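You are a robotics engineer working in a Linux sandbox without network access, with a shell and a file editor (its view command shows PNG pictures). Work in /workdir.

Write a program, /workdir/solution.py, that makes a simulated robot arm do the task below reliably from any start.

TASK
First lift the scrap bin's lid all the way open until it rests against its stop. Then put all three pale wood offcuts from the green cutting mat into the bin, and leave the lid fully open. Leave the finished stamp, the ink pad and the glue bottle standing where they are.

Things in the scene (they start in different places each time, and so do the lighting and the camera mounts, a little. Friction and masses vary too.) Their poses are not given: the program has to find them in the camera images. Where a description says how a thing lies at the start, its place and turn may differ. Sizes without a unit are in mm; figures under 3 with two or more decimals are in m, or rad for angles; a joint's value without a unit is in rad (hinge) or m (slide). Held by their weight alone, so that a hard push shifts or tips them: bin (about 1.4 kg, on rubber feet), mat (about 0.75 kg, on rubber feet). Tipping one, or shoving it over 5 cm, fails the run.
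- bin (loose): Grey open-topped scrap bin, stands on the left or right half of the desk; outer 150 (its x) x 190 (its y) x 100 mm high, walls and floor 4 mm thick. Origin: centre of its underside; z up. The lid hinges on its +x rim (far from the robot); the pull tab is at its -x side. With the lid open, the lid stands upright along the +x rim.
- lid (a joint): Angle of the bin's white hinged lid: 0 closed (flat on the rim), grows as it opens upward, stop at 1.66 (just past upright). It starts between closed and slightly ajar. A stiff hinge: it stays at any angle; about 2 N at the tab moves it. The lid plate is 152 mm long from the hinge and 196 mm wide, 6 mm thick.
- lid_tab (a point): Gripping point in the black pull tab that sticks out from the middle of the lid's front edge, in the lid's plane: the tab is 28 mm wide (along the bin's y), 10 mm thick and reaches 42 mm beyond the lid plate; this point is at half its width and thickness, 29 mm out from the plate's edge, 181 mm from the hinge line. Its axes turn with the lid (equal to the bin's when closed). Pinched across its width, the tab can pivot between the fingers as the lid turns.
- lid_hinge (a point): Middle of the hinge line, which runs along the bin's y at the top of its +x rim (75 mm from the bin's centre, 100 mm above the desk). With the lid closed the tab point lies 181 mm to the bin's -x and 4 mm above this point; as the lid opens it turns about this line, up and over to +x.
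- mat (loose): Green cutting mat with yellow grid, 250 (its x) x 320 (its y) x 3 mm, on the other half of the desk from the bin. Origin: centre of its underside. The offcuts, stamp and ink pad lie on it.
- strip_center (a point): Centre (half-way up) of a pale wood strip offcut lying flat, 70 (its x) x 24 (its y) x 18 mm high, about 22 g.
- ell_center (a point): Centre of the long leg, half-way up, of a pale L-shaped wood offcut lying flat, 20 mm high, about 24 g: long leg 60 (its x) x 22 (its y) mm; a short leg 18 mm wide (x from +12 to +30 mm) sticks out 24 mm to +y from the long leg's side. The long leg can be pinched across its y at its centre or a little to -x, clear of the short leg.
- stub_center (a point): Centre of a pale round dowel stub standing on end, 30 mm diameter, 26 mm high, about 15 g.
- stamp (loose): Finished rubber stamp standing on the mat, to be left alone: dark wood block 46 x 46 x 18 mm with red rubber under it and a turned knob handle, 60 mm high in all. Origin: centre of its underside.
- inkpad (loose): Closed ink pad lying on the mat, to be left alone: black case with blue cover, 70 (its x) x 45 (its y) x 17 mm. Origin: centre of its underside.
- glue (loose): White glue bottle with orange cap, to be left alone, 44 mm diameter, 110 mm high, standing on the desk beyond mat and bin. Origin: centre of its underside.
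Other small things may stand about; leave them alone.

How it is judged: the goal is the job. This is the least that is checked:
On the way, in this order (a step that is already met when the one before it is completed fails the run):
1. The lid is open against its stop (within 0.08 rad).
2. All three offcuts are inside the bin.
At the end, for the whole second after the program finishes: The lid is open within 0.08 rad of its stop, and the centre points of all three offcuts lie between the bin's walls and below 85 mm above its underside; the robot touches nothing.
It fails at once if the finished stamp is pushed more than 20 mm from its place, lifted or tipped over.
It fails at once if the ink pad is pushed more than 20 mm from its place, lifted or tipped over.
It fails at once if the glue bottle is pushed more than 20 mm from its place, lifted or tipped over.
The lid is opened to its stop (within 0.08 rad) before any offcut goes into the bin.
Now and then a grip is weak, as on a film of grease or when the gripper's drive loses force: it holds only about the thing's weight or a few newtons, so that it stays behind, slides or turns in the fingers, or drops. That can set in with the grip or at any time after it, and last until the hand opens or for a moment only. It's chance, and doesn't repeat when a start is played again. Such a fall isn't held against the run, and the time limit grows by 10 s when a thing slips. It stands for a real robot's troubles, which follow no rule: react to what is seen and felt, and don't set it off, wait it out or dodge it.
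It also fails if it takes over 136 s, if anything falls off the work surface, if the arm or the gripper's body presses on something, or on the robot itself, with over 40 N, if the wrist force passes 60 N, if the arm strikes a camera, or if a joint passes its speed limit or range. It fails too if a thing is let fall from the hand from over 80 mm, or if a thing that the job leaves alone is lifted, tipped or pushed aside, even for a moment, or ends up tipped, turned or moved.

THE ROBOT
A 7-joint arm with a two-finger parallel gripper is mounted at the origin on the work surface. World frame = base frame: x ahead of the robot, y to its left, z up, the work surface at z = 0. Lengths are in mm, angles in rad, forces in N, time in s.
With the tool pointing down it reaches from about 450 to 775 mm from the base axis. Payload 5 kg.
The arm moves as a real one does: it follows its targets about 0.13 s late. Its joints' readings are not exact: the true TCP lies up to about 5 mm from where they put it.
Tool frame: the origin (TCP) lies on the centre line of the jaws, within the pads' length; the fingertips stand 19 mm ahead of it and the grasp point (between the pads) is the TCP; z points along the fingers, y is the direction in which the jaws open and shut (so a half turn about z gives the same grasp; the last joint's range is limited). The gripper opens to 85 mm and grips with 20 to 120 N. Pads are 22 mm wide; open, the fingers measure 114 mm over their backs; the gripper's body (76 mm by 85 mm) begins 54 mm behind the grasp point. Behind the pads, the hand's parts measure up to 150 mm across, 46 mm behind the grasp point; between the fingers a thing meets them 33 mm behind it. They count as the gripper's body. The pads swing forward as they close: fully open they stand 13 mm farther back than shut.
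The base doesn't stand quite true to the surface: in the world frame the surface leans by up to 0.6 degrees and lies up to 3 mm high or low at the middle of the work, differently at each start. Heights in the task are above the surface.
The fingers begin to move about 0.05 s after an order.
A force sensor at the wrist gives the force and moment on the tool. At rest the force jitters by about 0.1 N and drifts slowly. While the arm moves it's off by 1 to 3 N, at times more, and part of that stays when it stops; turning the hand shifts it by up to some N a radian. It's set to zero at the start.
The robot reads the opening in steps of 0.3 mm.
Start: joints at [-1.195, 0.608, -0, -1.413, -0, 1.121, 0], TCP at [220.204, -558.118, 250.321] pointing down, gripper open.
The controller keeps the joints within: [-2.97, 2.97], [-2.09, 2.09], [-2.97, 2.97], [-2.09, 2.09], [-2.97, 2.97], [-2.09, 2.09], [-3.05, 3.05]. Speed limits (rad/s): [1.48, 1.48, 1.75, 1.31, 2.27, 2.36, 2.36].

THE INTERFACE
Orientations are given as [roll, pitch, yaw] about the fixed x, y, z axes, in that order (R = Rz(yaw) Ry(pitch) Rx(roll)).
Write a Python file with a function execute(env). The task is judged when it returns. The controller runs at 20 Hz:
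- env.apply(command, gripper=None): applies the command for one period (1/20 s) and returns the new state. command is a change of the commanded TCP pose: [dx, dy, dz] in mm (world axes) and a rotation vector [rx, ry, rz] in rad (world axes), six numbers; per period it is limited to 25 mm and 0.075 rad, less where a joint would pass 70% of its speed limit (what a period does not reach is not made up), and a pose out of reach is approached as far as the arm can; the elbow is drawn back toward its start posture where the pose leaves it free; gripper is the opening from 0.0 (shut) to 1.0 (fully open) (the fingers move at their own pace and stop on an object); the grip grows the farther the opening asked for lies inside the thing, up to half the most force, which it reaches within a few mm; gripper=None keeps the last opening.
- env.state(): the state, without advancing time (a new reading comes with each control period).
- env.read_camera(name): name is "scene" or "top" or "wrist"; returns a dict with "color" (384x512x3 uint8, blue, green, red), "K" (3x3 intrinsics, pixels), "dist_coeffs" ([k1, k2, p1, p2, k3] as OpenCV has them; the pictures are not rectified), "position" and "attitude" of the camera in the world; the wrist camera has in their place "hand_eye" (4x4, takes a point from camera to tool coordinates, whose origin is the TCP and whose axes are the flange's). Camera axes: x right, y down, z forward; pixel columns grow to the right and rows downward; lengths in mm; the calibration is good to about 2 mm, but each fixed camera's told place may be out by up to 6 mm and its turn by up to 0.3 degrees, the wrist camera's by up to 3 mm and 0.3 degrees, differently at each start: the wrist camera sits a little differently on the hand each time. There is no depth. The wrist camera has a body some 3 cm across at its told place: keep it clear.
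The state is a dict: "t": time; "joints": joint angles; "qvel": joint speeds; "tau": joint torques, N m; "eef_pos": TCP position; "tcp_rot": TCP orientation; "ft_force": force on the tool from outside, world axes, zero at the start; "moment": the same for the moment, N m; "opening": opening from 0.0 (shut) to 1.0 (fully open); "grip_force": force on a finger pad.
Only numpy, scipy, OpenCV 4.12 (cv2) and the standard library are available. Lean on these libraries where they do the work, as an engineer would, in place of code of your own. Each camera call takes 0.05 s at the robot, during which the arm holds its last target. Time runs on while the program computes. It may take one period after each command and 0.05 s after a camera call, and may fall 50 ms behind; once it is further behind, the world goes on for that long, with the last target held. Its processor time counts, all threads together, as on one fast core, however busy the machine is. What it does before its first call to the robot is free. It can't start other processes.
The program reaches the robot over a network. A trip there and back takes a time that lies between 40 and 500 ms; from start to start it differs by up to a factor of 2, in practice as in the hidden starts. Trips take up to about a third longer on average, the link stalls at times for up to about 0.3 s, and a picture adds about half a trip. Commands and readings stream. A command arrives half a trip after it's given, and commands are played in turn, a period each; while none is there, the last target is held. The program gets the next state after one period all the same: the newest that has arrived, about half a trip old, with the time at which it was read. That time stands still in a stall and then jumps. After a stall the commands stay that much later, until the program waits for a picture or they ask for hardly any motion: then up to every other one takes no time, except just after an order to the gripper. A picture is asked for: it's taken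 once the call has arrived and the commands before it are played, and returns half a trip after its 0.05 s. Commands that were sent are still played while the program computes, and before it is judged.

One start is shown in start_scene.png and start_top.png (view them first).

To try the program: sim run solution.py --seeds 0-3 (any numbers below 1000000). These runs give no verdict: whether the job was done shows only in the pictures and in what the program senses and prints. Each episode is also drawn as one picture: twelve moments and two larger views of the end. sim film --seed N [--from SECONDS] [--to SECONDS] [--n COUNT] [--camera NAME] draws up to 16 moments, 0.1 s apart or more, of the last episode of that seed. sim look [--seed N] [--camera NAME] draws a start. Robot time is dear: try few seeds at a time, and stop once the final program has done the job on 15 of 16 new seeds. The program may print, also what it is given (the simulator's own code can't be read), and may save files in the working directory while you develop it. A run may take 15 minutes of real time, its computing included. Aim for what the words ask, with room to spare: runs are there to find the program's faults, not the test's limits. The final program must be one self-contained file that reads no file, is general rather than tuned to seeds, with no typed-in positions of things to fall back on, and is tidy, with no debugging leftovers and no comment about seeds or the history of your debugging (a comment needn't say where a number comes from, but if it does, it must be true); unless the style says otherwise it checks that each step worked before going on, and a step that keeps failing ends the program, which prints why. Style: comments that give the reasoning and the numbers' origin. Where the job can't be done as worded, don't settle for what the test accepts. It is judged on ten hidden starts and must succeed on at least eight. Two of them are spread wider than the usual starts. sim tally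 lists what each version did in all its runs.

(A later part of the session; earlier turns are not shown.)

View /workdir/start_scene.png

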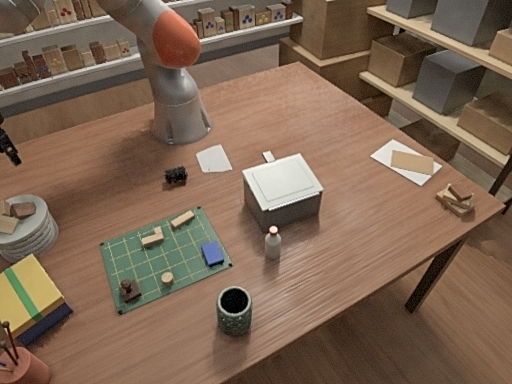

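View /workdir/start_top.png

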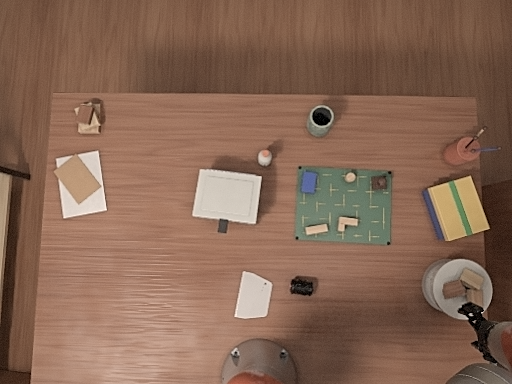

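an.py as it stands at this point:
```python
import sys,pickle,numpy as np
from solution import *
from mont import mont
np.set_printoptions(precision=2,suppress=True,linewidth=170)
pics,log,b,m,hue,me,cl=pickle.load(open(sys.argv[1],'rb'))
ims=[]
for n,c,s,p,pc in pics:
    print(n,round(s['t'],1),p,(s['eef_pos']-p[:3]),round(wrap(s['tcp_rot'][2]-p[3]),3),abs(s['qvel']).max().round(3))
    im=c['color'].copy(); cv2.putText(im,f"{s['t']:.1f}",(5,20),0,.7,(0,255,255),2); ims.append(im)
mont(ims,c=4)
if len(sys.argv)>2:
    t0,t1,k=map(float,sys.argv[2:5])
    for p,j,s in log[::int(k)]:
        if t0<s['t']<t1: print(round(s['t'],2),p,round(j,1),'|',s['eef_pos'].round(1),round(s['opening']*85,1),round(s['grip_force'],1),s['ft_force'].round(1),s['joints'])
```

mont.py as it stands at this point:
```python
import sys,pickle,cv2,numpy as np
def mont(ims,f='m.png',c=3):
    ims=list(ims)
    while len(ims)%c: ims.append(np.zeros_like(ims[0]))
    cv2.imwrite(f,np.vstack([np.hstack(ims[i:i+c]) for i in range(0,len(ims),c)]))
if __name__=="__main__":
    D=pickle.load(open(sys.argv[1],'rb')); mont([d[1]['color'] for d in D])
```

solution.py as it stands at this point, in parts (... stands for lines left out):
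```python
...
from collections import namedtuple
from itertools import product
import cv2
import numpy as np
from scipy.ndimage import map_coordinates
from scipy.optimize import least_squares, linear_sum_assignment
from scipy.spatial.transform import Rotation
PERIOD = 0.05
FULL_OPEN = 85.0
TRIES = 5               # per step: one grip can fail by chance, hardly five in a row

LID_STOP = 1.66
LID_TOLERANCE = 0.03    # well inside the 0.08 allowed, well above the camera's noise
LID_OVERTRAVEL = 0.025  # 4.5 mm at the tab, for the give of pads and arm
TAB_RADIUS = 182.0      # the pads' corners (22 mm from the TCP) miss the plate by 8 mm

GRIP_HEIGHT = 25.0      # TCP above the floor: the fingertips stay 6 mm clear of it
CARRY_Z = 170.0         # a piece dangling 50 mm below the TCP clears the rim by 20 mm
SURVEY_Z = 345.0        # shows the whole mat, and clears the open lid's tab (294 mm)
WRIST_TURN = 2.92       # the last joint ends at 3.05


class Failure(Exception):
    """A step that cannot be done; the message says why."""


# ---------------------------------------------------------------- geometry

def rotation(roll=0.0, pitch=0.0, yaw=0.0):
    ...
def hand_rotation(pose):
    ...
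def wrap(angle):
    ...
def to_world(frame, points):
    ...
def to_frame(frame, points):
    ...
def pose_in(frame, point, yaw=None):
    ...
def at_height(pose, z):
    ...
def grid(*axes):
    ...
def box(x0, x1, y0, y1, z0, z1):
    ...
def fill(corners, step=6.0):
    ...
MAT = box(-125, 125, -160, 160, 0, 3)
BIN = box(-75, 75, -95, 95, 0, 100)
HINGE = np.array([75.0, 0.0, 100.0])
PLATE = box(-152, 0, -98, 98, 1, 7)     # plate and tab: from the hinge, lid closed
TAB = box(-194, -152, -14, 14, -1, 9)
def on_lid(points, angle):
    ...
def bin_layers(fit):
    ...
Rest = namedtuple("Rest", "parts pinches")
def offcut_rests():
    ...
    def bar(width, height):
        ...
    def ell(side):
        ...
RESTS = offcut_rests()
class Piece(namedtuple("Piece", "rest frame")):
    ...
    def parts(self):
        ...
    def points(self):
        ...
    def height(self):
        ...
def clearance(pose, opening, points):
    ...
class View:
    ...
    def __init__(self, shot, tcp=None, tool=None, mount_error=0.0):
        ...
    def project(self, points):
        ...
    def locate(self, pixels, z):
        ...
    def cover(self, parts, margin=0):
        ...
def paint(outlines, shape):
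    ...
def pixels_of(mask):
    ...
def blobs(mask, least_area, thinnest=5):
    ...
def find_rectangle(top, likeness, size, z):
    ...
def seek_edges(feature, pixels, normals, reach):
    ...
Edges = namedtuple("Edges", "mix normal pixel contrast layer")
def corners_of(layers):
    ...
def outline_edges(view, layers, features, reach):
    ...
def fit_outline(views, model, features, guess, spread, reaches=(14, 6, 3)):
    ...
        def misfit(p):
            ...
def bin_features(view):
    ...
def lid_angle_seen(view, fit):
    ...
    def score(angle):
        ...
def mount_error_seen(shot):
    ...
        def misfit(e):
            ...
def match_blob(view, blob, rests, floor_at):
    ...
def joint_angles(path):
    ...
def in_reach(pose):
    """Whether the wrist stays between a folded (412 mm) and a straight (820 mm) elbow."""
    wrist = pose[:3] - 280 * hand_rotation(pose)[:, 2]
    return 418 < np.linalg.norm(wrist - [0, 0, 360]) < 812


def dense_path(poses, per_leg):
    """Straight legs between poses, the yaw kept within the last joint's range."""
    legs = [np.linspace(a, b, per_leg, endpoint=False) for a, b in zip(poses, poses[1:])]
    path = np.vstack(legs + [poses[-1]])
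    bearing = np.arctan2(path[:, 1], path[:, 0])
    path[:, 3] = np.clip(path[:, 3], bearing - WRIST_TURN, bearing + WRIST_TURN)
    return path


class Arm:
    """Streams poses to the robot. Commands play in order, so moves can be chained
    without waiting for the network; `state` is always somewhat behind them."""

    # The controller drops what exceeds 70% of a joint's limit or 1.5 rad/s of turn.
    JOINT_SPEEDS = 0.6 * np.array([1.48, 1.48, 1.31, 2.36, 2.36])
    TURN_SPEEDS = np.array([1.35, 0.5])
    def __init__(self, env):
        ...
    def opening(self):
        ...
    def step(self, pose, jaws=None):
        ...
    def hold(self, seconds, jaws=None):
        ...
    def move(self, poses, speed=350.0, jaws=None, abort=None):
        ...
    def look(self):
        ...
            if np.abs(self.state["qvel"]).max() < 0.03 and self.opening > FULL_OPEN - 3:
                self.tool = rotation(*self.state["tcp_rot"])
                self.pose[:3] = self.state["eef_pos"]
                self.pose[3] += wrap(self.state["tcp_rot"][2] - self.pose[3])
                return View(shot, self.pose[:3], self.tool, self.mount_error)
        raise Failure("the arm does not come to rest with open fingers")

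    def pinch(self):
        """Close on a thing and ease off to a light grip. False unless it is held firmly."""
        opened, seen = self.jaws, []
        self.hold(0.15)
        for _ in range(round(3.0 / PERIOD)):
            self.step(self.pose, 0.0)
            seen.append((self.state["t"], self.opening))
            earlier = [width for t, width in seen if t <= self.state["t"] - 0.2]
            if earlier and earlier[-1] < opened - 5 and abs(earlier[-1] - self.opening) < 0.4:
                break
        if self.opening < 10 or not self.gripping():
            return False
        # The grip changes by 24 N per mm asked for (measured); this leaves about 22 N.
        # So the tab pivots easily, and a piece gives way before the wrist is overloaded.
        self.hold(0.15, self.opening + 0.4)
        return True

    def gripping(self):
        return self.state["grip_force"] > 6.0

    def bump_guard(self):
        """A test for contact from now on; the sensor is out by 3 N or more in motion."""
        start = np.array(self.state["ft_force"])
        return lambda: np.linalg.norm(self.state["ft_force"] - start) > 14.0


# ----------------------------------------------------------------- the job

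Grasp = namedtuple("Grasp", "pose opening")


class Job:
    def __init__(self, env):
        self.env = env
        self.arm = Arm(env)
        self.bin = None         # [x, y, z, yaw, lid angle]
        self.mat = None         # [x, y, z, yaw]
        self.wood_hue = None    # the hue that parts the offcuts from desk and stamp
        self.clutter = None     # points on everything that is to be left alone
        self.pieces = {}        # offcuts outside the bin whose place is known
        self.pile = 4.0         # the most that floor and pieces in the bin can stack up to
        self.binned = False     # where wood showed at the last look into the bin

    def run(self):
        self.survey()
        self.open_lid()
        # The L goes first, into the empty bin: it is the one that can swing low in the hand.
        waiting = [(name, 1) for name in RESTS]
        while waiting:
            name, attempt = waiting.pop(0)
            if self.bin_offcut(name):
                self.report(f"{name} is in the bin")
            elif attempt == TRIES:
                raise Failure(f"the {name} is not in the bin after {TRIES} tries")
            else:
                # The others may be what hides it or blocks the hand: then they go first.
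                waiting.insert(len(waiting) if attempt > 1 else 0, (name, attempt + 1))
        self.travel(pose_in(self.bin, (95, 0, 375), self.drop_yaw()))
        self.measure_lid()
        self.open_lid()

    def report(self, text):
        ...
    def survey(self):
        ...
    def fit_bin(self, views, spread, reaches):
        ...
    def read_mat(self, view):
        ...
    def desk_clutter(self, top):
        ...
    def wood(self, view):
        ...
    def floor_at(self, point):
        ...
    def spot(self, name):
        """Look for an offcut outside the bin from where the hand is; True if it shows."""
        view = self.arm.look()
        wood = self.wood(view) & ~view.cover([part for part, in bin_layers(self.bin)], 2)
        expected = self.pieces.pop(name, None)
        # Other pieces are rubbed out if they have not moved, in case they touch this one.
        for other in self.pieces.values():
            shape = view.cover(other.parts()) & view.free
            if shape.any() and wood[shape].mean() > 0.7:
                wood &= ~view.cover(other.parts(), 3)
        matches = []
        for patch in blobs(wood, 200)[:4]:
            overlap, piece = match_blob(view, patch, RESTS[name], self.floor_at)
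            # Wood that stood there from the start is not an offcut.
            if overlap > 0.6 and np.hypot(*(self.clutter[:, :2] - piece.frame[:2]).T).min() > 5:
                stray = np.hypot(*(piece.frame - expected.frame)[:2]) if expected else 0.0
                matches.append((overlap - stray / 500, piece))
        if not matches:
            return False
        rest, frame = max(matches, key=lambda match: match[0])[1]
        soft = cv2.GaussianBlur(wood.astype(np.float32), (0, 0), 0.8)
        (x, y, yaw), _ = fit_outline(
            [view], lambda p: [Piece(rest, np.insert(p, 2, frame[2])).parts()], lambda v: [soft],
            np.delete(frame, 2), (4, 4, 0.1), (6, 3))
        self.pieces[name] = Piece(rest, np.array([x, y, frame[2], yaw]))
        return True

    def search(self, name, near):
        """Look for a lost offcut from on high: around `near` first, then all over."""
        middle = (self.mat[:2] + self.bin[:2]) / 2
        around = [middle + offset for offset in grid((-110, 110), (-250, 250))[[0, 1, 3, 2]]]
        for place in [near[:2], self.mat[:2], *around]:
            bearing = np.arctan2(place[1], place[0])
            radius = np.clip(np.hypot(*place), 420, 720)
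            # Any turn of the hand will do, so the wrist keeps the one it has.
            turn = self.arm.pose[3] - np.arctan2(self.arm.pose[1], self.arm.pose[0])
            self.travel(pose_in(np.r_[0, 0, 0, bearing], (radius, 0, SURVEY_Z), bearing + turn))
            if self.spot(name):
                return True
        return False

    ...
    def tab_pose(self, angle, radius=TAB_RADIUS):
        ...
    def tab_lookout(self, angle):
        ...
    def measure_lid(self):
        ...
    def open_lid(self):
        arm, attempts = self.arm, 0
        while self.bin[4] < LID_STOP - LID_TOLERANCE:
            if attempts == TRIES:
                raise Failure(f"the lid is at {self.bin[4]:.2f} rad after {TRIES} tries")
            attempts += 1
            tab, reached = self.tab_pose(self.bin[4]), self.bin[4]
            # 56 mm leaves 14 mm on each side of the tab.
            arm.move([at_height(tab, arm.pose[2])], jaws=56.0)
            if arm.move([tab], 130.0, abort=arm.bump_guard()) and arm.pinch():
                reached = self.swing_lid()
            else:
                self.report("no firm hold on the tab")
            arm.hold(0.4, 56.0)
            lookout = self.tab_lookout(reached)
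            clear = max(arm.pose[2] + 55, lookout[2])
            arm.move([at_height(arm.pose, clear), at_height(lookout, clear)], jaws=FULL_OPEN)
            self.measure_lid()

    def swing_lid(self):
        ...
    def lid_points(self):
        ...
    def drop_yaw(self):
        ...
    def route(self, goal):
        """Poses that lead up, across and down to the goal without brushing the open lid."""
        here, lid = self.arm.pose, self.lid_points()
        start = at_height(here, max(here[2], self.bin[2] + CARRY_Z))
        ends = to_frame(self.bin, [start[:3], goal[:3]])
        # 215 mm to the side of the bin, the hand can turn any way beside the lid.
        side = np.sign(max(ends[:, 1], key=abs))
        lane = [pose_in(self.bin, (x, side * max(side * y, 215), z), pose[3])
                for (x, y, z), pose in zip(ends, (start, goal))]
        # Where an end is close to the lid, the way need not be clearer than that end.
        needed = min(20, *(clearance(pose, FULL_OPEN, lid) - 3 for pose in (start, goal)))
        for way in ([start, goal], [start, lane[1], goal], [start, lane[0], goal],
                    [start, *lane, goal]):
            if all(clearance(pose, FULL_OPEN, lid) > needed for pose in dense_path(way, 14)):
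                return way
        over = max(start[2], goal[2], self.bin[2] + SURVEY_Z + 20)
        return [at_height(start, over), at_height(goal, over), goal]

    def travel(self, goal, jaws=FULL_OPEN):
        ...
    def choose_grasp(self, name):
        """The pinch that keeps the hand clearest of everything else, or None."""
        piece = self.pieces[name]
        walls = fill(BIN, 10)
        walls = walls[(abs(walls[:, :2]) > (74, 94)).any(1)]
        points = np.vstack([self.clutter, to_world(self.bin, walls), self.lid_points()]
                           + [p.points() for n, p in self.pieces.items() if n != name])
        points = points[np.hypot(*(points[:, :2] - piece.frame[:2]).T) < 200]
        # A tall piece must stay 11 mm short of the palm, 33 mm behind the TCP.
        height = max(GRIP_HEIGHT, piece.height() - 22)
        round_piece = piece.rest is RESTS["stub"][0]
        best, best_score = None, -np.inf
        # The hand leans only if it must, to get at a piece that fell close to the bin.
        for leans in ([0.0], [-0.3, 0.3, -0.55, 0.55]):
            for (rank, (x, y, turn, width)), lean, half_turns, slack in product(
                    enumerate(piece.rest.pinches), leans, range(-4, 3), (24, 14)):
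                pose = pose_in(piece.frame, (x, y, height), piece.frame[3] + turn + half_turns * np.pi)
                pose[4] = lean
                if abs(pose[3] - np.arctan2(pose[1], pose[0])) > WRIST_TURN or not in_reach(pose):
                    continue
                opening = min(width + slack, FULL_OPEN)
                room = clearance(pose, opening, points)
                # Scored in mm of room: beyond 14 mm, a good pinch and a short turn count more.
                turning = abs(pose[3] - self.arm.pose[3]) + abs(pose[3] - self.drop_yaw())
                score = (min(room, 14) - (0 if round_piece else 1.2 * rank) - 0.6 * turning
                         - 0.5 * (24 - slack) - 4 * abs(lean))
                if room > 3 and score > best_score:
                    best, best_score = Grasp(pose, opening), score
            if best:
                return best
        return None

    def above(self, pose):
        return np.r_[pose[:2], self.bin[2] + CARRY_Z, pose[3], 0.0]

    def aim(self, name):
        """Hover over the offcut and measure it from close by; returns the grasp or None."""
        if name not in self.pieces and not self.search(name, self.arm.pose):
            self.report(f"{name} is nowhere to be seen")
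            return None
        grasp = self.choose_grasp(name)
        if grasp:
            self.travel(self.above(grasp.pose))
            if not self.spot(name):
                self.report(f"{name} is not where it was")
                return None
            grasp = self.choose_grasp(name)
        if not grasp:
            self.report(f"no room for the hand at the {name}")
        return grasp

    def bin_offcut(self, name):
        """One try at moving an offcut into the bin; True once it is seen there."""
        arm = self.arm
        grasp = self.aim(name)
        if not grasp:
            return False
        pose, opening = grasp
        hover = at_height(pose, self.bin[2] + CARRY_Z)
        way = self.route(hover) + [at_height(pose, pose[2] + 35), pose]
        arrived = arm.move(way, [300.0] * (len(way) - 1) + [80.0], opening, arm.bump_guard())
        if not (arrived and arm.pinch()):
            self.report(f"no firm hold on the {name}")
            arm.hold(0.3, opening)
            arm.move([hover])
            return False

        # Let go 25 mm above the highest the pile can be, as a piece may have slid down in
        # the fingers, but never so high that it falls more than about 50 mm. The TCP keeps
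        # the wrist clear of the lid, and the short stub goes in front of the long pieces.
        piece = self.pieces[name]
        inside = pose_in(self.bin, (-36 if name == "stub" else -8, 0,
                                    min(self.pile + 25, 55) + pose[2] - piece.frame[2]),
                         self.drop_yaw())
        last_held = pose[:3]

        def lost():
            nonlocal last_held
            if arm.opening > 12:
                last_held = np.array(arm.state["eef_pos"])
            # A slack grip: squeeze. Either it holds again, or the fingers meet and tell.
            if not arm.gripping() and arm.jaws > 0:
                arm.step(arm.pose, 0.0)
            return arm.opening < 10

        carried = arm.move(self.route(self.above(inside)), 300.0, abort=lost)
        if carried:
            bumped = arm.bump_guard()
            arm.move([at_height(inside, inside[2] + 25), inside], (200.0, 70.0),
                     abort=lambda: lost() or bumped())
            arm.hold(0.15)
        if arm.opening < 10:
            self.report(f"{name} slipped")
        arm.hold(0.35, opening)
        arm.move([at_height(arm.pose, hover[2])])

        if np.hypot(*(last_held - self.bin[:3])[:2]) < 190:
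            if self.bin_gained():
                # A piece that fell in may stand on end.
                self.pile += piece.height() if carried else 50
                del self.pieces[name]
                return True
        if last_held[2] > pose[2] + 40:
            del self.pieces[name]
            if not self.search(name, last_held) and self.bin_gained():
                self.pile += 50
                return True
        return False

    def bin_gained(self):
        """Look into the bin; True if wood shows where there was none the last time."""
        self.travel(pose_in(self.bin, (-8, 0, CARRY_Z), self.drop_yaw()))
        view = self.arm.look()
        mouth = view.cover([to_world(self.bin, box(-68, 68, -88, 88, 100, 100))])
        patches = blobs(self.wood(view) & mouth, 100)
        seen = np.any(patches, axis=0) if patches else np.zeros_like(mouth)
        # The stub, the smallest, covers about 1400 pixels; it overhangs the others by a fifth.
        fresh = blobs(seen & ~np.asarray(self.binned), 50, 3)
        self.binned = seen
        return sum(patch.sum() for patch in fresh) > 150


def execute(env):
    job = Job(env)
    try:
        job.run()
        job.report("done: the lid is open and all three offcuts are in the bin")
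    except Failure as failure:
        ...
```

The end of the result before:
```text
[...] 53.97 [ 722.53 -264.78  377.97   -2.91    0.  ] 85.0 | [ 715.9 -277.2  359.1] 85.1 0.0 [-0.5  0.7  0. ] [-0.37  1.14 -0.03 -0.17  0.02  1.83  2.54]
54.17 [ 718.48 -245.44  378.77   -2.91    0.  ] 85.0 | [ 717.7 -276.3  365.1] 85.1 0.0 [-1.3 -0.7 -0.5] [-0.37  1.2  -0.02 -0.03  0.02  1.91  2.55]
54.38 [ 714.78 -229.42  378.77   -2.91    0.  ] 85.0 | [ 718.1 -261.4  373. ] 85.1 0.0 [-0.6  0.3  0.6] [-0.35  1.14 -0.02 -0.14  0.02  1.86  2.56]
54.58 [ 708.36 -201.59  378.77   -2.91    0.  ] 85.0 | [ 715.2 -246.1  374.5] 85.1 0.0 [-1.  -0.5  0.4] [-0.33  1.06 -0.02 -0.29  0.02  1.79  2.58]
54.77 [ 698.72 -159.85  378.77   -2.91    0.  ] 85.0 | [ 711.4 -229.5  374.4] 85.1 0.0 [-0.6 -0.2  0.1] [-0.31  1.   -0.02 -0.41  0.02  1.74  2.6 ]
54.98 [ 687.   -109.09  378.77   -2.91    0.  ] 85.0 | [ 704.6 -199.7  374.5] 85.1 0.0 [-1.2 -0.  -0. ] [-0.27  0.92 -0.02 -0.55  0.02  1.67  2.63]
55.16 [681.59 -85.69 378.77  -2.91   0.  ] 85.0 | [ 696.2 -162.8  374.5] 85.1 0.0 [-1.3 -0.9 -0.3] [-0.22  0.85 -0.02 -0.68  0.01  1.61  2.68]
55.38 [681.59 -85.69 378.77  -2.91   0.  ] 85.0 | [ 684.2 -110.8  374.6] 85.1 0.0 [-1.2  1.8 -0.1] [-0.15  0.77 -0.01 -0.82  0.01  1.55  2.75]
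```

```bash
cd /workdir; python3 - <<'E'
s=open('solution.py').read()
def rep(a,b):
    global s
    assert s.count(a)==1,a
    s=s.replace(a,b)
rep('''CARRY_Z = 170.0         # a piece dangling 50 mm below the TCP clears the rim by 20 mm''','''CARRY_Z = 175.0         # a piece dangling 60 mm below the TCP clears the rim by 15 mm''')
rep('''WRIST_TURN = 2.92       # the last joint ends at 3.05
''','''WRIST_TURN = 2.92       # the last joint ends at 3.05
SPAN = (418.0, 806.0)   # shoulder to wrist: the elbow is folded at 412 and straight at 820
''')
rep('''    """Whether the wrist stays between a folded (412 mm) and a straight (820 mm) elbow."""
    wrist = pose[:3] - 280 * hand_rotation(pose)[:, 2]
    return 418 < np.linalg.norm(wrist - [0, 0, 360]) < 812
''','''    wrist = pose[:3] - 280 * hand_rotation(pose)[:, 2]
    return SPAN[0] < np.linalg.norm(wrist - [0, 0, 360]) < SPAN[1]
''')
rep('''    """Straight legs between poses, the yaw kept within the last joint's range."""''','''    """Straight legs between poses, bent where they would leave the arm's range.

    Stretched straight, the elbow could come back bent the wrong way."""''')
rep('''bearing + WRIST_TURN)
    return path
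''','''bearing + WRIST_TURN)
    outward = np.c_[np.cos(bearing), np.sin(bearing)]
    leaning = 280 * np.sin(path[:, 4]) * np.cos(path[:, 3] - bearing)
    reach = np.hypot(path[:, 0], path[:, 1]) + leaning
    rise = path[:, 2] + 280 * np.cos(path[:, 4]) - 360
    least, most = (np.sqrt(np.maximum(span**2 - rise**2, 0)) for span in SPAN)
    path[:, :2] += outward * (np.clip(reach, least, most) - reach)[:, None]
    return path
''')
a=s.index('    def pinch(self):'); b=s.index('    def gripping(self):')
s=s[:a]+'''    def close_to(self, jaws):
        """Give an order to the fingers and wait until its effect has come back and is steady."""
        before, seen = self.opening, []
        for _ in range(round(3.0 / PERIOD)):
            self.step(self.pose, jaws)
            seen.append((self.state["t"], self.opening))
            earlier = [width for t, width in seen if t <= self.state["t"] - 0.2]
            if earlier and earlier[-1] < before - 2 and abs(earlier[-1] - self.opening) < 0.4:
                return

    def pinch(self, width):
        """Take a light grip on a thing of about this width. False unless it is felt to hold.

        The grip grows by 24 N for each mm asked for inside the thing (measured). At about
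        25 N the tab pivots easily, and a piece gives way before the wrist is overloaded."""
        self.hold(0.15)
        self.close_to(width - 1.1)
        if not self.gripping() and self.opening < width - 0.6:
            self.close_to(0.0)      # it is narrower than thought
        if self.opening < 10 or not self.gripping():
            return False
        if self.state["grip_force"] > 45:
            self.hold(0.15, self.opening + 0.6)
        return True

'''+s[b:]
rep('''Grasp = namedtuple("Grasp", "pose opening")''','''Grasp = namedtuple("Grasp", "pose opening width")''')
rep('Grasp(pose, opening), score','Grasp(pose, opening, width), score')
rep('''        self.travel(pose_in(self.bin, (95, 0, 375), self.drop_yaw()))
''','''        self.travel(self.tab_lookout(self.bin[4]))
''')
rep('''            arm.move([at_height(tab, arm.pose[2])], jaws=56.0)
            if arm.move([tab], 130.0, abort=arm.bump_guard()) and arm.pinch():''','''            clear = max(arm.pose[2], tab[2] + 50)
            arm.move([at_height(arm.pose, clear), at_height(tab, clear)], jaws=56.0)
            if arm.move([tab], 130.0, abort=arm.bump_guard()) and arm.pinch(28):''')
rep('''        for way in ([start, goal], [start, lane[1], goal], [start, lane[0], goal],
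                    [start, *lane, goal]):
''','''        high = max(start[2], goal[2])
        for way in ([start, goal], [at_height(start, high), at_height(goal, high), goal],
                    [start, lane[1], goal], [start, lane[0], goal], [start, *lane, goal]):
''')
rep('''max(start[2], goal[2], self.bin[2] + SURVEY_Z + 20)''','''max(high, self.bin[2] + SURVEY_Z)''')
rep('''        self.pile = 4.0 ''','''        self.lost_at = {}       # for the other offcuts outside it: where each was last known
        self.unseen = set()     # offcuts that a search has failed to find
        self.pile = 4.0 ''')
rep('''        expected = self.pieces.pop(name, None)
''','''        expected = self.pieces.pop(name, None)
        if expected:
            self.lost_at[name] = expected.frame[:3]
''')
rep('''        for other in self.pieces.values():''','''        for other in self.pieces.values():''')
rep('''    def search(self, name, near):
        """Look for a lost offcut from on high: around `near` first, then all over."""''','''    def search(self, name):
        """Look for a lost offcut from on high: where it was lost first, then all over."""''')
rep('for place in [near[:2], self.mat[:2], *around]:','for place in [self.lost_at[name][:2], self.mat[:2], *around]:')
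a=s.index('    def aim(self, name):'); b=s.index('    def bin_gained(self):')
s=s[:a]+'''    def aim(self, name):
        """Hover over the offcut and measure it from close by; returns the grasp or None."""
        grasp = self.choose_grasp(name)
        if grasp:
            self.travel(self.above(grasp.pose))
            if not self.spot(name):
                self.report(f"the {name} is not where it was")
                return None
            grasp = self.choose_grasp(name)
        if not grasp:
            self.report(f"no room for the hand at the {name}")
        return grasp

    def pick(self, grasp):
        """Go down to the grasp and pinch; the hand comes back up if that fails."""
        arm, pose = self.arm, grasp.pose
        hover = at_height(pose, self.bin[2] + CARRY_Z)
        way = self.route(hover) + [at_height(pose, pose[2] + 35), pose]
        speeds = [300.0] * (len(way) - 1) + [80.0]
        if arm.move(way, speeds, grasp.opening, arm.bump_guard()) and arm.pinch(grasp.width):
            return True
        arm.hold(0.3, grasp.opening)
        arm.move([at_height(arm.pose, hover[2])])
        return False

    def carry(self, name, grasp):
        """Take the held piece down into the bin and let go.

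        Returns whether it was held all the way, and where the hand last had it."""
        arm = self.arm
        # Let go 25 mm above the highest the pile can be, as a piece may have slid down in
        # the fingers, but never so high that it falls more than about 50 mm. At x = -8 the
        # wrist is clear of the lid; the short stub can go further to the front.
        height = min(self.pile + 25, 55) + grasp.pose[2] - self.pieces[name].frame[2]
        inside = pose_in(self.bin, (-36 if name == "stub" else -8, 0, height), self.drop_yaw())
        last_held = grasp.pose[:3]

        def lost():
            nonlocal last_held
            if arm.jaws > 0 or arm.opening > grasp.width - 4:
                last_held = np.array(arm.state["eef_pos"])
            # A slack grip: squeeze. Either it holds again, or the fingers meet and tell.
            if not arm.gripping() and arm.jaws > 0:
                arm.step(arm.pose, 0.0)
            return arm.opening < 10

        held = arm.move(self.route(self.above(inside)), 300.0, abort=lost)
        if held:
            bumped = arm.bump_guard()
            arm.move([at_height(inside, inside[2] + 25), inside], (200.0, 70.0),
                     abort=lambda: lost() or bumped())
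            arm.hold(0.15)
            held = arm.gripping()
        arm.hold(0.35, grasp.opening)
        arm.move([at_height(arm.pose, self.bin[2] + CARRY_Z)])
        return held, last_held

    def bin_offcut(self, name):
        """One try at moving an offcut into the bin; True once it is there."""
        if name not in self.pieces and not self.search(name):
            if self.bin_gained():
                self.pile += 50
                return True
            if name in self.unseen:
                raise Failure(f"the {name} is nowhere to be seen")
            self.unseen.add(name)
            return False
        grasp = self.aim(name)
        if not grasp:
            return False
        if not self.pick(grasp):
            self.report(f"no firm hold on the {name}")
            return False
        held, last_held = self.carry(name, grasp)
        if not held:
            self.report(f"the {name} slipped at {last_held.round()}")
        # From further off than 190 mm it cannot have fallen in. A piece that was
        # let go below the rim is in, even if it hides on top of the others.
        if np.hypot(*(last_held - self.bin[:3])[:2]) < 190 and (self.bin_gained() or held):
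            piece = self.pieces.pop(name)
            self.pile += piece.height() if held else 50     # one that fell may stand on end
            return True
        if last_held[2] > grasp.pose[2] + 60:   # from lower down it stays about where it lay
            del self.pieces[name]
            self.lost_at[name] = last_held
        return False

'''+s[b:]
rep('self.report(f"{name} is in the bin")','self.report(f"the {name} is in the bin")')
open('solution.py','w').write(s)
E
cat > inj.py <<'E'

# fault injection: lid slips part-way; each offcut is let go once at a chosen spot
LID_OVERTRAVEL=OT
class Inj:
    def __init__(s): s.done=set(); s.forced=False; s.n=0
    def __call__(s,R,g):
        J=R.job; a=J.arm
        if J.clutter is None: return g
        if s.forced:
            if g is not None: s.forced=False
            return g
        if not a.gripping() or a.jaws>70: return g
        q=to_frame(J.bin,a.pose[:3])
        if J.bin[4]<1.5:
            ang=np.arctan2(q[2]-100,75-q[0])
            if 'lid' not in s.done and ang>LIDA: s.done.add('lid'); s.forced=True; return (a.jaws+7)/85
            return g
        k=len(J.pieces)
        if k not in s.done and DROP[k](q): s.done.add(k); s.forced=True; print('inject',k,q.round()); return (a.jaws+9)/85
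        return g
HOOK=Inj()
E
(cat solution.py harness.py; echo 'OT=0.06; LIDA=0.8; DROP={3:lambda q:q[2]>45,2:lambda q:q[2]>100 and abs(q[1])<165,1:lambda q:q[2]>100 and abs(q[1])<60}'; cat inj.py) > dev.py; sim run dev.py --seeds 3,4
```

```text
seed 3: ran (43.8 s, 1.38 s of it while the program computed)
  peaks (forces smoothed over 0.04 s; joint_speed as a share of its limit): {'wrist_N': 9.02, 'joint_speed': 0.59}
  printed:
     10.0 s: bin at [ 624. -154.   -0.], lid at 0.05 rad, mat at [615. 217.   2.]
     14.9 s: the tab slipped
     17.0 s: lid at 0.761 rad
     25.4 s: lid at 1.623 rad
    inject 3 [ 88.   0. 282.]
     28.0 s: the tab slipped
     30.1 s: lid at 1.622 rad
     36.2 s: lid at 1.618 rad
     42.2 s: lid at 1.618 rad
     42.2 s: stopped: the lid is at 1.62 rad after 5 tries
    mount [-0.5  1.3  0.8] bin [ 6.22690e+02 -1.53813e+02 -8.70000e-01  4.40000e-02  1.61800e+00] hue 28.143402 max dev 0.0
    data/r_615_216.pkl
seed 4: ran (87.02 s, 1.87 s of it while the program computed)
  peaks (forces smoothed over 0.04 s; joint_speed as a share of its limit): {'wrist_N': 8.64, 'joint_speed': 0.54}
  printed:
      9.0 s: bin at [569. 161.   4.], lid at 0.08 rad, mat at [ 557. -229.    7.]
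     13.9 s: the tab slipped
     15.9 s: lid at 0.757 rad
     24.2 s: lid at 1.651 rad
    inject 3 [  26. -362.   51.]
     31.3 s: the ell slipped at [ 522. -196.  165.]
     45.0 s: the ell is in the bin
    inject 2 [  -8. -158.  175.]
     55.4 s: the strip slipped at [554. 133. 180.]
     70.0 s: the strip is in the bin
    inject 1 [-26. -54. 175.]
     79.5 s: the stub slipped at [533. 168. 162.]
     81.2 s: the stub is in the bin
     85.3 s: lid at 1.646 rad
     85.3 s: done
    mount [-1.   1.3 -2.8] bin [ 5.68711e+02  1.60853e+02  4.32400e+00 -2.02000e-01  1.64600e+00] hue 26.52366 max dev 0.0
    data/r_557_-228.pkl
seed 3 drawn, picture: /workdir/pics/film_12_3.png
seed 4 drawn, picture: /workdir/pics/film_12_4.png
2 run
```

```bash
cd /workdir; python3 an.py data/r_615_216.pkl 19 37 4 | cut -c1-150; cat > t7.py <<'E'
import sys,pickle,numpy as np
from solution import *
from mont import mont
pics,log,b,m,hue,me,cl=pickle.load(open('data/r_615_216.pkl','rb'))
ims=[]
for k in (5,6,9):
    n,c,s,p,_=pics[k]; v=View(c,s['eef_pos'],rotation(*s['tcp_rot']),me)
    im=cv2.resize(c['color'],None,fx=2,fy=2,interpolation=cv2.INTER_CUBIC)
    f=b.copy(); f[4]=0.76 if k==5 else b[4]
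    f,sh=fit_outline([v],bin_layers,bin_features,f,(1, 2, 0.3, 0.01, 0.05), (8, 5, 3)); print(f,sh)
    e=outline_edges(v,bin_layers(f),bin_features(v),3)
    for q,r in zip(e.pixel[e.contrast>.1],v.project(e.mix@corners_of(bin_layers(f)))[e.contrast>.1]):
        cv2.circle(im,tuple((q*2+.5).astype(int)),1,(0,0,255),-1); cv2.circle(im,tuple((r*2+.5).astype(int)),1,(0,255,0),-1)
    ims.append(im)
mont(ims[:2],c=2)
E
python3 t7.py
```

View /workdir/m.png

```text
wrist 0.4 [ 220.21 -558.12  250.32   -1.2     0.  ] [-0.01 -0.    0.  ] 0.0 0.002
top 0.9 [ 220.21 -558.12  250.32   -1.2     0.  ] [-0.02 -0.   -0.01] -0.0 0.003
wrist 5.5 [612.87 186.25 345.    -0.16   0.  ] [-0.    0.    0.01] 0.0 0.011
wrist 8.0 [ 603.07 -181.02  330.      0.05    0.  ] [ 0.    0.01 -0.01] 0.0 0.003
wrist 10.0 [ 516.28 -158.44  187.52    0.04    0.  ] [-0.   -0.02  0.01] -0.0 0.006
wrist 17.0 [ 558.46 -156.75  310.66    0.04    0.  ] [-0.   -0.   -0.01] 0.0 0.004
wrist 25.4 [ 707.   -150.18  353.25    0.04    0.  ] [ 0.    0.   -0.01] 0.0 0.004
wrist 30.1 [ 690.64 -150.94  355.41    0.04    0.  ] [ 0.   -0.01  0.01] -0.0 0.003
wrist 36.2 [ 706.73 -150.1   353.49    0.04    0.  ] [-0.    0.01 -0.01] 0.0 0.005
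wrist 42.2 [ 706.22 -150.28  353.28    0.04    0.  ] [-0. -0. -0.] 0.0 0.004
19.18 [ 570.03 -156.29  227.52    0.04    0.  ] 26.9 | [ 570.  -156.3  227.5] 30.4 0.0 [-0.3 -0.3 -0.5] [-0.27  0.61  0.   -1.47 -0.    1.06 -0.31]
19.36 [ 570.03 -156.29  227.52    0.04    0.  ] 26.9 | [ 570.  -156.5  227.6] 27.5 25.6 [-1.7 -2.8  1.3] [-0.27  0.61  0.   -1.47 -0.    1.06 -0.31]
19.59 [ 570.22 -156.28  227.71    0.04    0.  ] 26.9 | [ 570.  -156.5  227.6] 27.5 25.6 [-1.4 -2.7  1.3] [-0.27  0.61  0.   -1.47 -0.    1.06 -0.31]
19.76 [ 572.95 -156.16  230.39    0.04    0.  ] 26.9 | [ 570.  -156.5  227.6] 27.5 25.6 [-1.5 -2.7  1.2] [-0.27  0.61  0.   -1.47 -0.    1.06 -0.31]
19.99 [ 578.97 -155.89  235.93    0.04    0.  ] 26.9 | [ 570.2 -156.5  227.8] 27.5 25.5 [-2.4 -2.4 -0.7] [-0.27  0.61  0.   -1.47 -0.    1.06 -0.31]
20.18 [ 588.68 -155.46  243.89    0.04    0.  ] 26.9 | [ 572.1 -156.4  229.7] 27.5 25.5 [-3.3 -3.1 -3.7] [-0.27  0.62  0.   -1.46 -0.    1.07 -0.31]
20.38 [ 601.2  -154.9   252.64    0.04    0.  ] 26.9 | [ 577.5 -156.1  234.7] 27.5 25.6 [-4.1 -2.7 -3. ] [-0.27  0.62  0.   -1.43 -0.    1.09 -0.31]
20.57 [ 614.41 -154.31  260.31    0.04    0.  ] 26.9 | [ 586.5 -155.8  242.3] 27.5 25.9 [-4.  -3.2 -2.2] [-0.26  0.63  0.   -1.4  -0.    1.12 -0.3 ]
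20.79 [ 628.22 -153.7   266.85    0.04    0.  ] 26.9 | [ 599.7 -155.2  251.6] 27.5 26.1 [-4.  -3.3 -2.3] [-0.26  0.65  0.   -1.34 -0.    1.15 -0.3 ]
20.97 [ 642.52 -153.06  272.2     0.04    0.  ] 26.9 | [ 610.5 -154.7  258.1] 27.5 26.2 [-4.2 -2.6 -1.9] [-0.25  0.67  0.   -1.29 -0.    1.18 -0.29]
21.18 [ 657.22 -152.4   276.33    0.04    0.  ] 26.9 | [ 624.3 -154.1  265. ] 27.5 26.3 [-4.  -2.9 -0.9] [-0.24  0.69  0.   -1.23 -0.    1.22 -0.28]
21.39 [ 672.22 -151.73  279.22    0.04    0.  ] 26.9 | [ 639.6 -153.4  271.1] 27.5 26.5 [-4.7 -3.  -0.1] [-0.24  0.72  0.   -1.16 -0.    1.26 -0.28]
21.59 [ 687.41 -151.06  280.83    0.04    0.  ] 26.9 | [ 654.3 -152.8  275.5] 27.5 26.6 [-5.  -3.3  0.3] [-0.23  0.75  0.   -1.1  -0.    1.29 -0.27]
21.77 [ 700.81 -150.46  281.19    0.04    0.  ] 26.9 | [ 668.  -152.2  278.5] 27.5 26.7 [-3.8 -3.   0.7] [-0.23  0.79  0.   -1.03 -0.    1.33 -0.27]
21.98 [ 710.4  -150.03  280.84    0.04    0.  ] 26.9 | [ 683.8 -151.5  280.5] 27.5 26.9 [-4.1 -3.6  0.6] [-0.22  0.83  0.   -0.95 -0.    1.36 -0.26]
22.18 [ 717.26 -149.73  280.28    0.04    0.  ] 26.9 | [ 697.7 -150.9  281.1] 27.5 27.1 [-3.8 -4.3  1.7] [-0.21  0.87  0.   -0.88 -0.    1.4  -0.26]
22.36 [ 722.16 -149.51  279.72    0.04    0.  ] 26.9 | [ 707.  -150.5  281. ] 27.5 27.2 [-4.5 -3.7  2.1] [-0.21  0.9   0.   -0.83 -0.    1.42 -0.25]
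22.57 [ 725.66 -149.35  279.23    0.04    0.  ] 26.9 | [ 715.3 -150.2  280.5] 27.5 27.3 [-4.1 -4.3  2.2] [-0.21  0.92  0.   -0.78 -0.    1.44 -0.25]
22.79 [ 728.16 -149.24  278.85    0.04    0.  ] 26.9 | [ 721.  -149.9  279.9] 27.5 27.6 [-4.1 -3.   2.9] [-0.21  0.94  0.   -0.75 -0.    1.45 -0.25]
22.99 [ 729.94 -149.16  278.55    0.04    0.  ] 26.9 | [ 724.8 -149.7  279.5] 27.5 27.8 [-3.9 -3.7  4.8] [-0.2   0.95  0.   -0.72 -0.    1.46 -0.25]
23.18 [ 729.98 -149.16  278.57    0.04    0.  ] 26.9 | [ 727.4 -149.6  279.2] 27.5 27.9 [-3.9 -3.2  6.1] [-0.2   0.96  0.   -0.71 -0.    1.47 -0.25]
23.38 [ 729.98 -149.16  278.6     0.04    0.  ] 56.0 | [ 729.3 -149.5  278.9] 27.5 28.0 [-3.2 -3.6  6.7] [-0.2   0.97  0.   -0.7  -0.    1.48 -0.25]
23.59 [ 729.98 -149.16  278.6     0.04    0.  ] 56.0 | [ 729.8 -149.5  278.9] 27.5 28.0 [-3.8 -3.3  5.8] [-0.2   0.97  0.   -0.69 -0.    1.48 -0.25]
23.79 [ 729.98 -149.16  286.06    0.04    0.  ] 85.0 | [ 730.  -149.2  278.6] 45.5 0.0 [-0.6  0.1 -0.5] [-0.2   0.97  0.   -0.69 -0.    1.48 -0.25]
23.98 [ 729.14 -149.2   323.72    0.04    0.  ] 85.0 | [ 730.  -149.2  278.6] 55.9 0.0 [-0.5 -0.1 -0.4] [-0.2   0.97  0.   -0.69 -0.    1.48 -0.25]
24.17 [ 719.1  -149.64  351.73    0.04    0.  ] 85.0 | [ 729.9 -149.1  282.2] 70.1 0.0 [-0.4 -0.6 -2.3] [-0.2   0.97  0.   -0.69 -0.    1.48 -0.25]
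24.38 [ 708.28 -150.13  353.25    0.04    0.  ] 85.0 | [ 729.5 -149.3  314.9] 85.1 0.0 [-0.1  0.4 -0.6] [-0.2   0.96  0.   -0.62 -0.    1.56 -0.25]
24.59 [ 707.   -150.18  353.25    0.04    0.  ] 85.0 | [ 721.3 -149.6  347.3] 85.1 0.0 [ 0.2 -0.   1.9] [-0.2   0.93  0.   -0.6  -0.    1.61 -0.25]
24.77 [ 707.   -150.18  353.25    0.04    0.  ] 85.0 | [ 710.9 -150.1  353. ] 85.1 0.0 [-0.6 -0.6 -0.2] [-0.21  0.89  0.   -0.66 -0.    1.59 -0.25]
25.68 [ 708.31 -150.14  353.24    0.04    0.  ] 56.0 | [ 707.  -150.2  353.3] 85.1 0.0 [-0.3  0.2 -0.5] [-0.21  0.88  0.   -0.68 -0.    1.58 -0.25]
25.88 [ 710.93 -150.06  353.24    0.04    0.  ] 56.0 | [ 707.  -150.2  353.3] 85.1 0.0 [-0.3  0.3 -0.3] [-0.21  0.88  0.   -0.68 -0.    1.58 -0.25]
26.07 [ 711.58 -150.04  347.67    0.04    0.  ] 56.0 | [ 708.1 -150.2  353.3] 65.9 0.0 [-0.4  0.2 -1. ] [-0.21  0.88  0.   -0.67 -0.    1.59 -0.25]
26.29 [ 711.58 -150.04  327.24    0.04    0.  ] 56.0 | [ 710.8 -150.1  353.2] 55.9 0.0 [-0.2  0.1 -0.4] [-0.21  0.89  0.   -0.66 -0.    1.59 -0.25]
26.49 [ 711.58 -150.04  301.24    0.04    0.  ] 56.0 | [ 711.6 -150.1  347.4] 55.9 0.0 [-0.5 -0.1  0.2] [-0.21  0.89  0.   -0.67 -0.    1.58 -0.25]
26.68 [ 711.58 -150.04  283.96    0.04    0.  ] 56.0 | [ 711.7 -150.1  330.2] 55.9 0.0 [-0.3  0.  -0.3] [-0.21  0.89  0.   -0.71 -0.    1.54 -0.25]
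26.89 [ 711.58 -150.04  280.75    0.04    0.  ] 56.0 | [ 711.7 -150.   304. ] 55.9 0.0 [ 0.3 -0.3 -1. ] [-0.21  0.9   0.   -0.76 -0.    1.48 -0.25]
27.09 [ 711.58 -150.04  280.75    0.04    0.  ] 26.9 | [ 711.6 -150.   285.9] 55.9 0.0 [-0.4 -0.3 -1.5] [-0.21  0.91  0.   -0.8  -0.    1.44 -0.25]
27.28 [ 711.58 -150.04  280.75    0.04    0.  ] 26.9 | [ 711.5 -150.   281.1] 55.9 0.0 [-0.7 -0.3 -0.8] [-0.21  0.91  0.   -0.8  -0.    1.43 -0.25]
27.49 [ 711.58 -150.04  280.75    0.04    0.  ] 26.9 | [ 711.6 -150.   280.8] 36.7 0.0 [-0.6 -0.3 -0.7] [-0.21  0.91  0.   -0.8  -0.    1.43 -0.25]
27.68 [ 711.58 -150.04  280.75    0.04    0.  ] 26.9 | [ 711.6 -150.3  280.9] 27.5 26.1 [-0.3 -3.7  1.1] [-0.21  0.91  0.   -0.8  -0.    1.43 -0.25]
27.88 [ 711.85 -150.03  280.73    0.04    0.  ] 26.9 | [ 711.6 -150.3  280.9] 27.5 26.1 [-0.2 -3.7  1.3] [-0.21  0.91  0.   -0.8  -0.    1.43 -0.25]
28.06 [ 715.66 -149.86  280.4     0.04    0.  ] 56.0 | [ 711.6 -150.1  280.8] 34.6 0.0 [-0.7 -0.2 -0.8] [-0.21  0.91  0.   -0.8  -0.    1.43 -0.25]
28.29 [ 715.66 -149.86  280.4     0.04    0.  ] 56.0 | [ 711.9 -150.   280.7] 35.8 0.0 [-0.7 -0.4 -0.6] [-0.21  0.91  0.   -0.8  -0.    1.43 -0.25]
28.47 [ 715.66 -149.86  280.4     0.04    0.  ] 85.0 | [ 714.4 -149.9  280.6] 37.2 0.0 [-0.2  0.2 -0.8] [-0.21  0.92  0.   -0.79 -0.    1.43 -0.25]
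28.68 [ 715.66 -149.86  305.01    0.04    0.  ] 85.0 | [ 715.6 -149.9  280.4] 55.9 0.0 [-0.2  0.  -0.5] [-0.21  0.92  0.   -0.78 -0.    1.44 -0.25]
28.88 [ 709.05 -150.15  345.38    0.04    0.  ] 85.0 | [ 715.6 -149.9  280.7] 58.5 0.0 [-0.1  0.1 -1.4] [-0.21  0.92  0.   -0.78 -0.    1.44 -0.25]
29.08 [ 695.13 -150.75  355.41    0.04    0.  ] 85.0 | [ 715.6 -149.9  299.9] 84.5 0.0 [-0.1 -0.5 -1.6] [-0.21  0.92  0.   -0.75 -0.    1.48 -0.25]
29.27 [ 690.64 -150.94  355.41    0.04    0.  ] 85.0 | [ 711.1 -150.1  336.8] 85.1 0.0 [ 0.7 -0.5  1.6] [-0.21  0.89  0.   -0.7  -0.    1.55 -0.25]
29.46 [ 690.64 -150.94  355.41    0.04    0.  ] 85.0 | [ 699.4 -150.6  353.7] 85.1 0.0 [-0.6  0.1  0.7] [-0.21  0.85  0.   -0.73 -0.    1.56 -0.26]
30.4 [ 691.59 -150.9   355.42    0.04    0.  ] 56.0 | [ 690.6 -151.   355.4] 85.1 0.0 [-0.1  0.1  0.1] [-0.22  0.82 -0.   -0.78  0.    1.54 -0.26]
30.6 [ 702.16 -150.36  355.42    0.04    0.  ] 56.0 | [ 690.6 -151.   355.4] 85.1 0.0 [-0.2 -0.1  0.1] [-0.22  0.82 -0.   -0.78  0.    1.54 -0.26]
30.8 [ 711.43 -149.89  355.42    0.04    0.  ] 56.0 | [ 692.1 -150.9  355.5] 71.8 0.0 [-0.9  0.1 -0.1] [-0.21  0.82 -0.   -0.77  0.    1.55 -0.26]
31.01 [ 711.76 -149.88  349.85    0.04    0.  ] 56.0 | [ 701.3 -150.4  355.5] 55.9 0.0 [-0.6  0.2 -0.5] [-0.21  0.86  0.   -0.71 -0.    1.57 -0.25]
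31.21 [ 711.76 -149.88  329.42    0.04    0.  ] 56.0 | [ 710.3 -149.9  355.3] 55.9 0.0 [ 0.2  0.1 -0. ] [-0.21  0.89  0.   -0.65 -0.    1.6  -0.25]
31.41 [ 711.76 -149.88  303.42    0.04    0.  ] 56.0 | [ 711.7 -149.9  350.1] 55.9 0.0 [-0.4  0.3  0.7] [-0.21  0.89  0.   -0.66 -0.    1.59 -0.25]
31.6 [ 711.76 -149.88  285.04    0.04    0.  ] 56.0 | [ 711.9 -149.9  332.4] 55.9 0.0 [-0.4 -0.2  0.3] [-0.21  0.89  0.   -0.7  -0.    1.55 -0.25]
31.81 [ 711.76 -149.88  281.01    0.04    0.  ] 56.0 | [ 711.8 -149.9  306.1] 55.9 0.0 [-0.5 -0.1 -0.7] [-0.21  0.9   0.   -0.76 -0.    1.48 -0.25]
32.01 [ 711.76 -149.88  281.01    0.04    0.  ] 26.9 | [ 711.7 -149.9  287.5] 55.9 0.0 [-0.5  0.3 -1.1] [-0.21  0.91  0.   -0.79 -0.    1.44 -0.25]
32.19 [ 711.76 -149.88  281.01    0.04    0.  ] 26.9 | [ 711.7 -149.9  281.5] 55.9 0.0 [-0.5  0.1 -0.7] [-0.21  0.91  0.   -0.8  -0.    1.43 -0.25]
32.41 [ 711.76 -149.88  281.01    0.04    0.  ] 26.9 | [ 711.8 -149.9  281. ] 36.7 0.0 [-0.6 -0.1 -0.6] [-0.21  0.91  0.   -0.8  -0.    1.43 -0.25]
32.61 [ 711.76 -149.88  281.01    0.04    0.  ] 26.9 | [ 711.8 -150.2  281.1] 27.5 26.0 [-0.3 -4.2  1.1] [-0.21  0.91 -0.   -0.8  -0.    1.43 -0.25]
32.78 [ 712.03 -149.86  280.99    0.04    0.  ] 26.9 | [ 711.8 -150.2  281.1] 27.5 26.0 [-0.5 -4.2  1.2] [-0.21  0.91 -0.   -0.8  -0.    1.43 -0.25]
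33.0 [ 715.84 -149.7   280.67    0.04    0.  ] 26.9 | [ 711.8 -150.2  281.1] 27.5 26.0 [-0.4 -4.3  1.2] [-0.21  0.91 -0.   -0.8  -0.    1.43 -0.25]
33.21 [ 720.99 -149.47  280.1     0.04    0.  ] 26.9 | [ 712.3 -150.2  281.1] 27.5 26.0 [-2.4 -3.7  1.3] [-0.21  0.91 -0.   -0.8  -0.    1.43 -0.25]
33.41 [ 724.68 -149.31  279.6     0.04    0.  ] 26.9 | [ 715.8 -150.   280.8] 27.5 26.1 [-2.9 -4.3  2.5] [-0.21  0.92 -0.   -0.78 -0.    1.44 -0.25]
33.61 [ 727.31 -149.2   279.2     0.04    0.  ] 26.9 | [ 720.6 -149.8  280.3] 27.5 26.4 [-3.8 -3.2  4.7] [-0.2   0.94 -0.   -0.75 -0.    1.45 -0.25]
33.8 [ 729.2  -149.12  278.92    0.04    0.  ] 26.9 | [ 724.2 -149.6  279.9] 27.5 26.6 [-3.7 -3.2  5.9] [-0.2   0.95 -0.   -0.73 -0.    1.46 -0.25]
34.0 [ 729.48 -149.1   278.93    0.04    0.  ] 26.9 | [ 727.  -149.5  279.5] 27.5 26.7 [-4.  -3.1  7.1] [-0.2   0.96 -0.   -0.71 -0.    1.47 -0.25]
34.21 [ 729.48 -149.1   278.98    0.04    0.  ] 56.0 | [ 728.9 -149.4  279.3] 27.5 26.8 [-3.2 -2.9  7.7] [-0.2   0.97 -0.   -0.7  -0.    1.47 -0.25]
34.4 [ 729.48 -149.1   278.98    0.04    0.  ] 56.0 | [ 729.3 -149.4  279.3] 27.5 26.7 [-3.6 -2.8  6.5] [-0.2   0.97 -0.   -0.7  -0.    1.48 -0.25]
34.61 [ 729.48 -149.1   286.45    0.04    0.  ] 85.0 | [ 729.5 -149.1  279. ] 45.5 0.0 [ 0.  -0.2 -0.4] [-0.2   0.97  0.   -0.7  -0.    1.48 -0.25]
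34.81 [ 728.6  -149.14  324.08    0.04    0.  ] 85.0 | [ 729.5 -149.1  279. ] 55.9 0.0 [ 0.   0.  -0.5] [-0.2   0.97  0.   -0.7  -0.    1.48 -0.25]
34.99 [ 718.5  -149.58  352.01    0.04    0.  ] 85.0 | [ 729.4 -149.1  283.2] 71.2 0.0 [ 0.  -0.1 -2.5] [-0.2   0.97  0.   -0.69 -0.    1.49 -0.25]
35.2 [ 707.88 -150.05  353.49    0.04    0.  ] 85.0 | [ 729.  -149.2  315.3] 85.1 0.0 [-0.1 -0.4 -1.1] [-0.2   0.96  0.   -0.62 -0.    1.56 -0.25]
35.37 [ 706.73 -150.1   353.49    0.04    0.  ] 85.0 | [ 723.1 -149.4  343.6] 85.1 0.0 [1.2 0.1 1.6] [-0.2   0.94  0.   -0.6  -0.    1.61 -0.25]
35.57 [ 706.73 -150.1   353.49    0.04    0.  ] 85.0 | [ 711.5 -149.9  353.1] 85.1 0.0 [-0.5  0.4 -0. ] [-0.21  0.89 -0.   -0.65  0.    1.6  -0.25]
36.48 [ 707.79 -150.09  353.49    0.04    0.  ] 56.0 | [ 706.7 -150.1  353.5] 85.1 0.0 [-0.  -0.2 -0.3] [-0.21  0.88 -0.   -0.68  0.    1.58 -0.25]
36.69 [ 709.91 -150.1   353.49    0.04    0.  ] 56.0 | [ 706.7 -150.1  353.5] 85.1 0.0 [-0.  -0.2 -0.6] [-0.21  0.88 -0.   -0.68  0.    1.58 -0.25]
36.88 [ 710.44 -150.1   347.92    0.04    0.  ] 56.0 | [ 707.7 -150.1  353.5] 64.7 0.0 [-0.2 -0.5 -0.3] [-0.21  0.88 -0.   -0.68  0.    1.59 -0.25]
[ 6.24037967e+02 -1.53883769e+02 -8.69034337e-01  4.45100298e-02
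  7.60890397e-01] 0.8721804511278195
[ 6.23198700e+02 -1.53854810e+02 -8.47172326e-01  4.28384023e-02
  1.62277884e+00] 0.9032258064516129
[ 6.22671525e+02 -1.53834966e+02 -9.42425937e-01  4.38898844e-02
  1.61808668e+00] 0.906158357771261
```

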